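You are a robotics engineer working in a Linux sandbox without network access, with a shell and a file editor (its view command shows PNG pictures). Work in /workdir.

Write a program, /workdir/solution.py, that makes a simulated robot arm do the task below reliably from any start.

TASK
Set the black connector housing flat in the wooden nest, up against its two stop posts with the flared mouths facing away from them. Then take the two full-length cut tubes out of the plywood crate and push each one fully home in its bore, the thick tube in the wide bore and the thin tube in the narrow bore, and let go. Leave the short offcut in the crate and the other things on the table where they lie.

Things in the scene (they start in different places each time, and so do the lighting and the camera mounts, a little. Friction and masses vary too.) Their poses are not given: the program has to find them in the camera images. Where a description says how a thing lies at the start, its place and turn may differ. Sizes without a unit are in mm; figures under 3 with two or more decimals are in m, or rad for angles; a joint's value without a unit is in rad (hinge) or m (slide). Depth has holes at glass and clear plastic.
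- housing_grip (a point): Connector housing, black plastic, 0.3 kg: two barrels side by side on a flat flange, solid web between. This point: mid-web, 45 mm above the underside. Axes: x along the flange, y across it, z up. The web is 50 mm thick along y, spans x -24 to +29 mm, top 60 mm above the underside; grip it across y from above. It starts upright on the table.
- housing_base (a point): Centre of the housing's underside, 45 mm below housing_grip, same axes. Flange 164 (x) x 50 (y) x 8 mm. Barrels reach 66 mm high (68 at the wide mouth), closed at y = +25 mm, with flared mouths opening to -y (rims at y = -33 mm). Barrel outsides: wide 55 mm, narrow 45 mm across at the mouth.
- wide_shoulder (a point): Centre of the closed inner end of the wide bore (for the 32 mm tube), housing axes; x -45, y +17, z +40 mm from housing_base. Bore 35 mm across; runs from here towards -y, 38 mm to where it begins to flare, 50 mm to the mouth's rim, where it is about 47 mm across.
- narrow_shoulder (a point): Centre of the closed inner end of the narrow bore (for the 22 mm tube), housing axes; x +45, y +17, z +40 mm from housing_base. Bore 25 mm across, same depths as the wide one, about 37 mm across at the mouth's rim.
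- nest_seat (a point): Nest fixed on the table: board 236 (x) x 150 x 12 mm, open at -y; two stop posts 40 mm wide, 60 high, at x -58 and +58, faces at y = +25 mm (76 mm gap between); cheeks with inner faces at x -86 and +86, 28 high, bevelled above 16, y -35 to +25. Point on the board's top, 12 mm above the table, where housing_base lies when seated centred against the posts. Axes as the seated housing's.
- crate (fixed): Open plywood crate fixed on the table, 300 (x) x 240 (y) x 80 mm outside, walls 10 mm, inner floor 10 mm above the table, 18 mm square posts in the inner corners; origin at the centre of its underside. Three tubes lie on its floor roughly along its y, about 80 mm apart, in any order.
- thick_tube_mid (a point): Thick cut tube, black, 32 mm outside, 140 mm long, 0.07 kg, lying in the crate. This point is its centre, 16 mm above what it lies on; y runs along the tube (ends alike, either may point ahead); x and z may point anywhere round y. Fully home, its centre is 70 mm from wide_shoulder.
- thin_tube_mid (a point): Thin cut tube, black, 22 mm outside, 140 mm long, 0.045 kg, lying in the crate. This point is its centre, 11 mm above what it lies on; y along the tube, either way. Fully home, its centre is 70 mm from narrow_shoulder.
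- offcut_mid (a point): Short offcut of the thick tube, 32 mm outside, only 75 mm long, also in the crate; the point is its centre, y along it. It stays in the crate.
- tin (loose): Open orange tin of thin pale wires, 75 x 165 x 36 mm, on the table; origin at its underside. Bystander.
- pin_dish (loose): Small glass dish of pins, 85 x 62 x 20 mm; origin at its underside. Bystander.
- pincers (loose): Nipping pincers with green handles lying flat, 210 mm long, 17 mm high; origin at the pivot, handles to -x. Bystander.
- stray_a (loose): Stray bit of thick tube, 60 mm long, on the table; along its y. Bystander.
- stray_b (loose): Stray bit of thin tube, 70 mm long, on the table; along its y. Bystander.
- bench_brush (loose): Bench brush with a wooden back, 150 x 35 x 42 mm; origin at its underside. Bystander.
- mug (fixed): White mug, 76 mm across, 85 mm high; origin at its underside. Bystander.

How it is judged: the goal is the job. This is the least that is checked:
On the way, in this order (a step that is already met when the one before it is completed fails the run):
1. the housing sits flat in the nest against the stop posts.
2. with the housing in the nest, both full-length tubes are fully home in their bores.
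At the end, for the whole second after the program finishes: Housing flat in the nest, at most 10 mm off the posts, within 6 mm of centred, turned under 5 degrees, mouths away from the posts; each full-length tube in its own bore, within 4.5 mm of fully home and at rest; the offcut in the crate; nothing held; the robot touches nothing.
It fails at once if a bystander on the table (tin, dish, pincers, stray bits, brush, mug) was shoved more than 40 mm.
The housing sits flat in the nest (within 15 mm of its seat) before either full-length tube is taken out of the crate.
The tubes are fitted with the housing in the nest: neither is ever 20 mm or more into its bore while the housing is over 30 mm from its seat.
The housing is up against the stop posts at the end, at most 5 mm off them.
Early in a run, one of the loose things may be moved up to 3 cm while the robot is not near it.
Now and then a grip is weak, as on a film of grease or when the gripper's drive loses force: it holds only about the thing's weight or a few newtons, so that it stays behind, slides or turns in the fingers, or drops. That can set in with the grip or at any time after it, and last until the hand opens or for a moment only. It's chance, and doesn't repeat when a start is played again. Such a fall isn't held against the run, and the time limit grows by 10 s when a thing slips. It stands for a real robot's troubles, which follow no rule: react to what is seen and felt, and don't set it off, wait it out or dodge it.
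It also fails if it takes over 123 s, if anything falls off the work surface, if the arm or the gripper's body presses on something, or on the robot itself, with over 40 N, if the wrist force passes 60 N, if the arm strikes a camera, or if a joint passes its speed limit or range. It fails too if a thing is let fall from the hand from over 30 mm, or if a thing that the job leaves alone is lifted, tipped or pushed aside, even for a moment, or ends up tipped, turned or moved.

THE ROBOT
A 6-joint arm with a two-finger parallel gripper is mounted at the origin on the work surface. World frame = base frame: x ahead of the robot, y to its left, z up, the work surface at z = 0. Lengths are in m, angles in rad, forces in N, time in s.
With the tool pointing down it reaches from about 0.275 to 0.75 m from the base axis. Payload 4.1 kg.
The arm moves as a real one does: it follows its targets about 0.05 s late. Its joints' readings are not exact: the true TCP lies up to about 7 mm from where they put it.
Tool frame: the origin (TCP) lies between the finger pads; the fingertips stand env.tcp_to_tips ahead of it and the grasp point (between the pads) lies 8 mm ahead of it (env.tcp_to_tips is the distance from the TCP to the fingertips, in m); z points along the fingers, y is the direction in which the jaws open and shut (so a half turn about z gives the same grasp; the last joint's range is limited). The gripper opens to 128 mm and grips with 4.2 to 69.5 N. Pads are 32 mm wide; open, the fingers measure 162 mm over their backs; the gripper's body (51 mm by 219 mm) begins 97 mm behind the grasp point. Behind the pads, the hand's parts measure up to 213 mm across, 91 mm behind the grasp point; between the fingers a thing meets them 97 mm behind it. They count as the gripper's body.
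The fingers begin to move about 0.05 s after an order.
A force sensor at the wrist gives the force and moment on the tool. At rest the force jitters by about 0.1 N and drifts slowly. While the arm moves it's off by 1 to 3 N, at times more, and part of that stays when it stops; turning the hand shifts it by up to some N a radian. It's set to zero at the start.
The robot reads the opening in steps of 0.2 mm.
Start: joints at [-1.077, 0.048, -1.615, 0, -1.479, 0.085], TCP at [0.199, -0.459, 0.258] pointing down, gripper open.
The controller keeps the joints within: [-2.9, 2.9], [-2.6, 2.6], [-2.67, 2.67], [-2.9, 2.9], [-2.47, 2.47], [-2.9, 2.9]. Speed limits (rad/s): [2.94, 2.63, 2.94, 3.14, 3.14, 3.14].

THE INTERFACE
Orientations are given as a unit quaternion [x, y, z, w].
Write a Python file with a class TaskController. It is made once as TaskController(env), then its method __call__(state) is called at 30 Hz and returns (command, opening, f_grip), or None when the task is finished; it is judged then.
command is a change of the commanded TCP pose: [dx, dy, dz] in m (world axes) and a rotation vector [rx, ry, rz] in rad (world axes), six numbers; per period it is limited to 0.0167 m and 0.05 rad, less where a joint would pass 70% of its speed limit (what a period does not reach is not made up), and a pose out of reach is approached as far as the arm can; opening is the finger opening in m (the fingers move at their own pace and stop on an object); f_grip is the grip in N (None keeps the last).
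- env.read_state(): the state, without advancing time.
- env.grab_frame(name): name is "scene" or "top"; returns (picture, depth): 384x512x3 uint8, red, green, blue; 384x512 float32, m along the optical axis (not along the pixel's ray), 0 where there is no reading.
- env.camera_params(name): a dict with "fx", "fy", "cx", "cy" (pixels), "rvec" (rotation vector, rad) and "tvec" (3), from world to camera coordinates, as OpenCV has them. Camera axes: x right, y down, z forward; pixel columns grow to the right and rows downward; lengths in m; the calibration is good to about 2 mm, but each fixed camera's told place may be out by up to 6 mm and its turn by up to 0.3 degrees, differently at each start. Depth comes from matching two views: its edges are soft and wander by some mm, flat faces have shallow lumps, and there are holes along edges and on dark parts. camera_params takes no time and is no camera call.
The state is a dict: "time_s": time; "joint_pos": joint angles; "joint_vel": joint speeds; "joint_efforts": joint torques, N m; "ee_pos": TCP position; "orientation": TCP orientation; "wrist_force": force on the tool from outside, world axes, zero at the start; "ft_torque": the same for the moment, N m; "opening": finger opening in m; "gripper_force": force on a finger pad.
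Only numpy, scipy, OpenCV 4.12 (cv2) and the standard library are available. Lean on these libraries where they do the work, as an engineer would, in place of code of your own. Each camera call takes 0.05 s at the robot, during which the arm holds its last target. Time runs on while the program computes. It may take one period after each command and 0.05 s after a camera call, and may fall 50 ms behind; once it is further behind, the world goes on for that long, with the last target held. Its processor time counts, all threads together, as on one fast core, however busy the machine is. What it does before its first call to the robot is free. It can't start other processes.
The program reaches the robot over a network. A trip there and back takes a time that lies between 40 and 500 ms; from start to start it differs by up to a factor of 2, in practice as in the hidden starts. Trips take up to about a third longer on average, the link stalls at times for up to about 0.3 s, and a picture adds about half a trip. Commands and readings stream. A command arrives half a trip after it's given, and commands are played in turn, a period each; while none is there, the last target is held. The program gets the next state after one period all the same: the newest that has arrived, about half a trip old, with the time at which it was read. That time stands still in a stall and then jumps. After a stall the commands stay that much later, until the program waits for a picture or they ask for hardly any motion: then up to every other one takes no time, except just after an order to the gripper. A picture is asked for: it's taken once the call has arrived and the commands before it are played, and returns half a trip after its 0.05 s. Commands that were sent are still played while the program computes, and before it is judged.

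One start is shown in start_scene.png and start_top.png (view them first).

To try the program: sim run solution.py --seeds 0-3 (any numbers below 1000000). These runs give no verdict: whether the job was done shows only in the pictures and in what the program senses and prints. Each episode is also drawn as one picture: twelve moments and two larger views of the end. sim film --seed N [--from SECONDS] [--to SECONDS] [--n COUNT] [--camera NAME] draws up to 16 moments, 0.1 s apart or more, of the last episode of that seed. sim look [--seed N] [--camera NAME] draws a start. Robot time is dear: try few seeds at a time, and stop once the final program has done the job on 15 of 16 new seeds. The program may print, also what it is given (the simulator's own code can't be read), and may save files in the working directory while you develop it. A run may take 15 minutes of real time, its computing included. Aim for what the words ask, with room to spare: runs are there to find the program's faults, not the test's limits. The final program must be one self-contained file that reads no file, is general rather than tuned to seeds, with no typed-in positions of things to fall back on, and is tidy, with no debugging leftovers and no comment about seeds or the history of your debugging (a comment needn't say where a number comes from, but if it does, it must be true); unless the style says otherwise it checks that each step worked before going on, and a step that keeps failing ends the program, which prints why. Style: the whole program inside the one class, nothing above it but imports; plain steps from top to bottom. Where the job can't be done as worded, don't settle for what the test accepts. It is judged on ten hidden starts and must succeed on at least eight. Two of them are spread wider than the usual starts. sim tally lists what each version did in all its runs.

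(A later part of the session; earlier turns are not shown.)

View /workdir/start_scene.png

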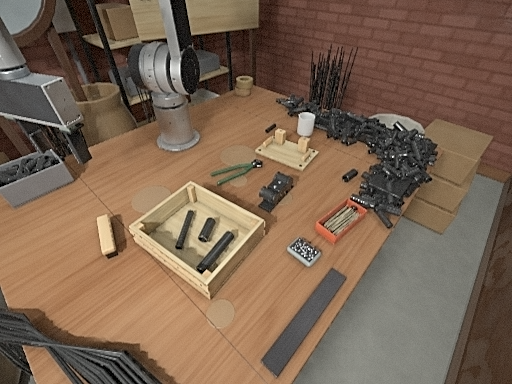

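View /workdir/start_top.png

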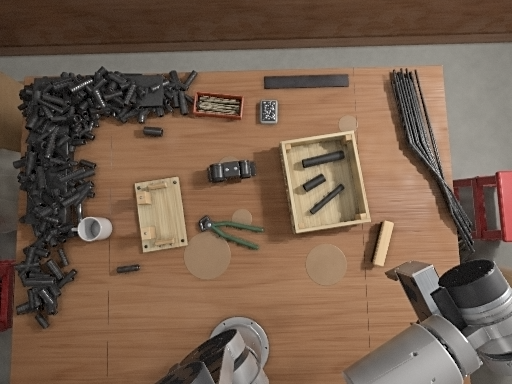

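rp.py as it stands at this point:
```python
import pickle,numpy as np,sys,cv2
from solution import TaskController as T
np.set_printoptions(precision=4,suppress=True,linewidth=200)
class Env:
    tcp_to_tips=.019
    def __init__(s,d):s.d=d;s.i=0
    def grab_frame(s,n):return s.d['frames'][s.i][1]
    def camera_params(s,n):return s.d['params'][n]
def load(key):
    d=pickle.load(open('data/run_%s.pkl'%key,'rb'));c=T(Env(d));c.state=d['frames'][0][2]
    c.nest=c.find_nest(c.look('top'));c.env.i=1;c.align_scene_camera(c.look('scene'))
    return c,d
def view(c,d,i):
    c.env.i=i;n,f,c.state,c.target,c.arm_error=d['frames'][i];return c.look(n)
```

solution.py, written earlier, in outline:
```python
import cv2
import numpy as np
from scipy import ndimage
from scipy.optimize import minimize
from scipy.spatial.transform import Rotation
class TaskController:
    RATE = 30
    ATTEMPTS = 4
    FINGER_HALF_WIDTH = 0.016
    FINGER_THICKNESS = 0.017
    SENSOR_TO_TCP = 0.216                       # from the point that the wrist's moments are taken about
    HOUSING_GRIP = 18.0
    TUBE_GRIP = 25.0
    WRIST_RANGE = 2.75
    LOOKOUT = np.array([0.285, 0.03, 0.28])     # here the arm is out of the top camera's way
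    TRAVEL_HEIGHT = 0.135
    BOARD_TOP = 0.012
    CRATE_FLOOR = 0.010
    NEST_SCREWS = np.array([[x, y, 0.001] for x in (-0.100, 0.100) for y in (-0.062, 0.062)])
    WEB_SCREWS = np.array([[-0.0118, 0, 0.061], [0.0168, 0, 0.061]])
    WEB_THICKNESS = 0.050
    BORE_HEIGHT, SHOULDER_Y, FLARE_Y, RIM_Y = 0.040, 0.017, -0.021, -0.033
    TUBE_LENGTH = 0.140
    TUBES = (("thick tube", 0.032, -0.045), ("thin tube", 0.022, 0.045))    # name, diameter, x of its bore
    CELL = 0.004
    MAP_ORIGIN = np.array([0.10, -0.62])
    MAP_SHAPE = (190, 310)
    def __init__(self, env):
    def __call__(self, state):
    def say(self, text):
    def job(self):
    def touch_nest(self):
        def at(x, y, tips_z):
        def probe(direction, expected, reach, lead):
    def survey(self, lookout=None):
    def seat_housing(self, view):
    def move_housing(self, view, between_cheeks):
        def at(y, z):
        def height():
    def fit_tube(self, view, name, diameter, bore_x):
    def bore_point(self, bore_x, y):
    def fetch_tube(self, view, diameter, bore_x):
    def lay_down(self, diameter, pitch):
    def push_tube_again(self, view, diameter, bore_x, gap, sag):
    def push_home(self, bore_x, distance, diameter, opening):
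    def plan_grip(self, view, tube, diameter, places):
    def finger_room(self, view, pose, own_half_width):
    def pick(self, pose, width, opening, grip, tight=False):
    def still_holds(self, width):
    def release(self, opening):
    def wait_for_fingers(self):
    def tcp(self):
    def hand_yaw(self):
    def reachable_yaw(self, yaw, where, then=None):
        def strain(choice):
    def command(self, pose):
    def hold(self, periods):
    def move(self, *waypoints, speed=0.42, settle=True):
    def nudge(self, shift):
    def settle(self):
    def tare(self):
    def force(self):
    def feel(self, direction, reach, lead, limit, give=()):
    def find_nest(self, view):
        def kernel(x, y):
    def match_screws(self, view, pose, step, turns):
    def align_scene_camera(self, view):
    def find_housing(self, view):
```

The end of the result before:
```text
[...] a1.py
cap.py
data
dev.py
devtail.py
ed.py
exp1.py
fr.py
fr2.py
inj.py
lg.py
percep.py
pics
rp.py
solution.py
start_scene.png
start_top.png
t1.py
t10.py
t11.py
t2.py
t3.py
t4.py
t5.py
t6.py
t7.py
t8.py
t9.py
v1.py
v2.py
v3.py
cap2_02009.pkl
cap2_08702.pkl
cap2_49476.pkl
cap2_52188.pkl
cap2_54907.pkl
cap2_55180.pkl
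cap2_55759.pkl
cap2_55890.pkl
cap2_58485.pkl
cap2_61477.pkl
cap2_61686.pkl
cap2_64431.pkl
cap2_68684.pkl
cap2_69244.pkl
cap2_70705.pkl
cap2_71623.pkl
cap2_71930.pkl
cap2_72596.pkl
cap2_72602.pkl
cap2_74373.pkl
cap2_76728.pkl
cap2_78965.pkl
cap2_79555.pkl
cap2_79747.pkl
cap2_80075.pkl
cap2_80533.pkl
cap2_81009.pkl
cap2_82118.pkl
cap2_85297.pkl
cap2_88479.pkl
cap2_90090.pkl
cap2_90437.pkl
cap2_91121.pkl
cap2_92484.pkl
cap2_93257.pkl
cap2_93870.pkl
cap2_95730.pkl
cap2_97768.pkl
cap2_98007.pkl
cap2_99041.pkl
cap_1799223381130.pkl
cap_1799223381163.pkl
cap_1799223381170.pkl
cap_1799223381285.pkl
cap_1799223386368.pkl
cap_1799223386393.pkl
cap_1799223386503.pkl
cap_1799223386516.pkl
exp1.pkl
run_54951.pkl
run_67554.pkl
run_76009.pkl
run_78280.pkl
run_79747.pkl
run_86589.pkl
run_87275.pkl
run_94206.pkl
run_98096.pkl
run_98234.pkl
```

```bash
cd /workdir && cat > t12.py <<'E'
import pickle,sys,numpy as np,cv2
from solution import TaskController as T
np.set_printoptions(precision=3,suppress=True,linewidth=250)
class Env:
    tcp_to_tips=.019
    def __init__(s,d,i=0):s.d=d;s.i=i
    def grab_frame(s,n):return s.d[n][s.i]
    def camera_params(s,n):return s.d[n+'_p']
rows=[]
for key in sys.argv[1:]:
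    d=pickle.load(open('data/cap2_%s.pkl'%key,'rb'));c=T(Env(d,1));c.state={'time_s':0}
    c.nest=c.find_nest(c.look('top'));v=c.look('top')
    g=lambda a:cv2.cvtColor(cv2.resize(np.clip(a*255,0,255).astype('u1'),(512,384)),cv2.COLOR_GRAY2BGR)
    rows.append(np.hstack([d['top'][1][0][...,::-1],g(v['black']),g(v['heights'][::-1,::-1]*10)]))
cv2.imwrite('pics/a.png',np.vstack(rows))
E
python3 t12.py 90090 79747 88479
cat > devtail2.py <<'E'

import pickle
Base = TaskController
class Rec:
    def __init__(s, env, owner): s.e=env; s.o=owner; s.tcp_to_tips=env.tcp_to_tips; s.frames=[]; s.params={}
    def grab_frame(s, n):
        f=s.e.grab_frame(n); s.frames.append((n,f,s.e.read_state(),s.o.target.copy(),s.o.arm_error.copy())); return f
    def camera_params(s, n):
        s.params[n]=s.e.camera_params(n); return s.e.camera_params(n)
class TaskController(Base):
    def __init__(s, env):
        super().__init__(Rec(env, s))
    def fit_tube(s,view,*a):
        for i in range(4): s.look('top')
        key='%05d'%(abs(s.env.params['top']['tvec'][0])*1e6%100000);print('KEY',key)
        pickle.dump(dict(log=[],frames=s.env.frames,params=s.env.params,nest=s.nest),open('data/run_%s.pkl'%key,'wb'))
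        raise RuntimeError('stop')
        yield
E
cat solution.py devtail2.py > dev.py; sim run dev.py --seeds 209
```

View /workdir/pics/a.png

```text
seed 209: ran (61.97 s, 0.84 s of it while the program computed)
  peaks (forces smoothed over 0.04 s; joint_speed as a share of its limit): {'wrist_N': 29.84, 'joint_speed': 0.44}
  printed:
     18.7 s: touched the nest; the arm reads [1.  7.5 2.2] mm off the camera
     21.4 s: the housing is 137.4, -304.5, -12.0 mm and -151.1 deg off its seat
     41.5 s: the housing is -7.7, -1.7, 10.2 mm and -0.9 deg off its seat
     51.8 s: the housing met a cheek
     58.5 s: the housing is -2.4, -1.1, -0.0 mm and -0.1 deg off its seat
    KEY 88479
     58.5 s: giving up: stop
seed 209 drawn, picture: /workdir/pics/film_90_209.png
1 run
```

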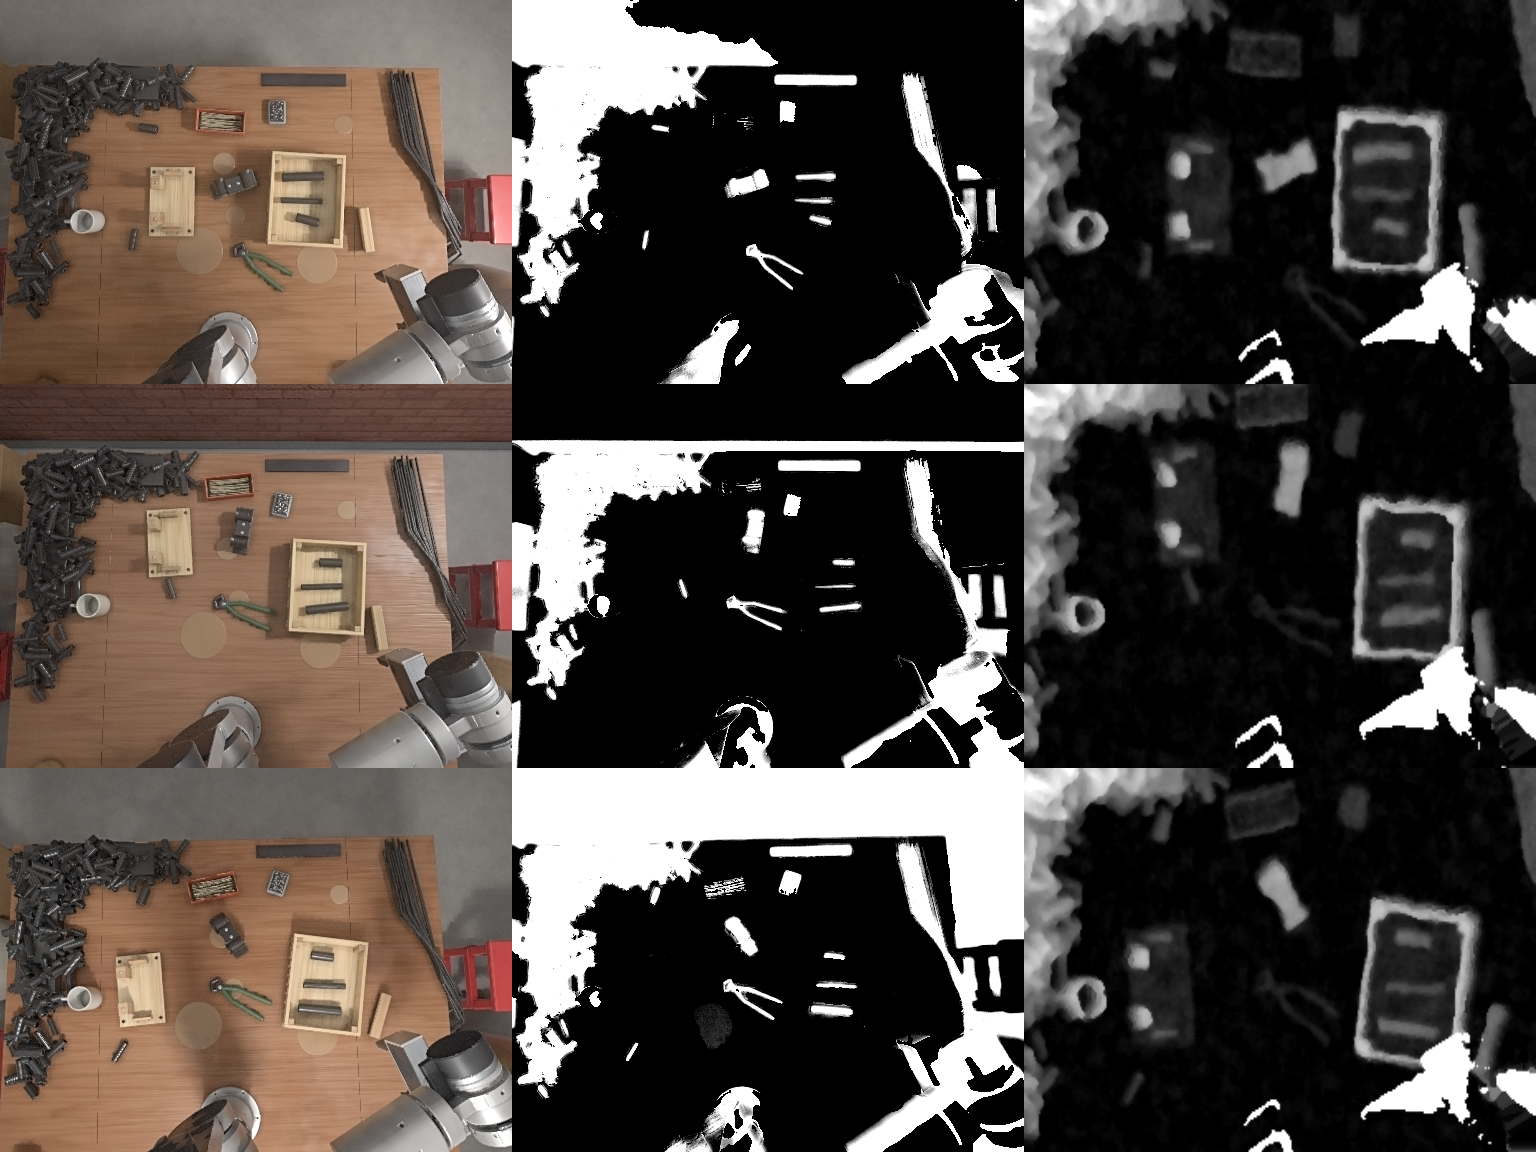

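```bash
cd /workdir && cat > t13.py <<'E'
from rp import *
c,d=load('88479')
print([f[0] for f in d['frames']])
ims=[]
for i in range(2,len(d['frames'])):
    v=view(c,d,i)
    t=c.find_tube(v,.032);t2=c.find_tube(v,.022);print(i,t,t2)
    if t is not None: print('   ',np.round([c.top_height(v,t[:4],(x,0),(.006,.005))*1000 for x in np.arange(-.07,.071,.01)]))
    if i>=len(d['frames'])-3:
        u,w=c.project(v['camera'],np.array([.40,-.3,0.02])).astype(int)
        f=d['frames'][i][1];s=np.s_[w-60:w+60,u-60:u+60]
        z=c.cloud(v['camera'],f[1])[...,2]
        ims.append(np.vstack([f[0][s][...,::-1],cv2.applyColorMap(np.clip(np.nan_to_num(z[s])*3000,0,255).astype('u1'),cv2.COLORMAP_TURBO)]))
cv2.imwrite('pics/a.png',cv2.resize(np.hstack(ims),None,fx=4,fy=4,interpolation=cv2.INTER_NEAREST))
E
python3 t13.py
```

View /workdir/pics/a.png

```text
['top', 'scene', 'top', 'top', 'top', 'top', 'top', 'top', 'top']
2 [ 0.341  -0.3057  0.026   1.4653  0.    ] [ 0.4222 -0.328   0.021   1.498   0.    ]
    [38. 39. 41. 41. 41. 41. 39. 40. 42. 42. 40. 41. 42. 39. 15.]
3 [ 0.3409 -0.306   0.026   1.4657  0.    ] [ 0.4219 -0.3279  0.021   1.4899  0.    ]
    [37. 39. 39. 38. 40. 40. 40. 40. 40. 41. 42. 41. 40. 37. 12.]
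4 [ 0.341  -0.3058  0.026   1.4669  0.    ] [ 0.4222 -0.3281  0.021   1.4988  0.    ]
    [40. 40. 38. 39. 41. 43. 41. 40. 41. 42. 40. 39. 41. 36. 12.]
5 [ 0.341  -0.306   0.026   1.4612  0.    ] [ 0.4222 -0.3281  0.021   1.4947  0.    ]
    [36. 38. 38. 40. 40. 41. 41. 41. 41. 40. 39. 40. 41. 36. 17.]
6 [ 0.3409 -0.3059  0.026   1.4637  0.    ] [ 0.4223 -0.3275  0.021   1.4975  0.    ]
    [39. 40. 40. 40. 42. 42. 41. 40. 40. 40. 39. 37. 38. 37. 15.]
7 [ 0.3409 -0.3059  0.026   1.4646  0.    ] [ 0.4225 -0.3288  0.021   1.4873  0.    ]
    [35. 39. 39. 40. 39. 41. 39. 42. 41. 43. 40. 41. 41. 40. 16.]
8 [ 0.3409 -0.3058  0.026   1.4674  0.    ] [ 0.4221 -0.3284  0.021   1.4909  0.    ]
    [34. 39. 39. 38. 40. 42. 41. 42. 43. 42. 40. 41. 40. 36. 12.]
```

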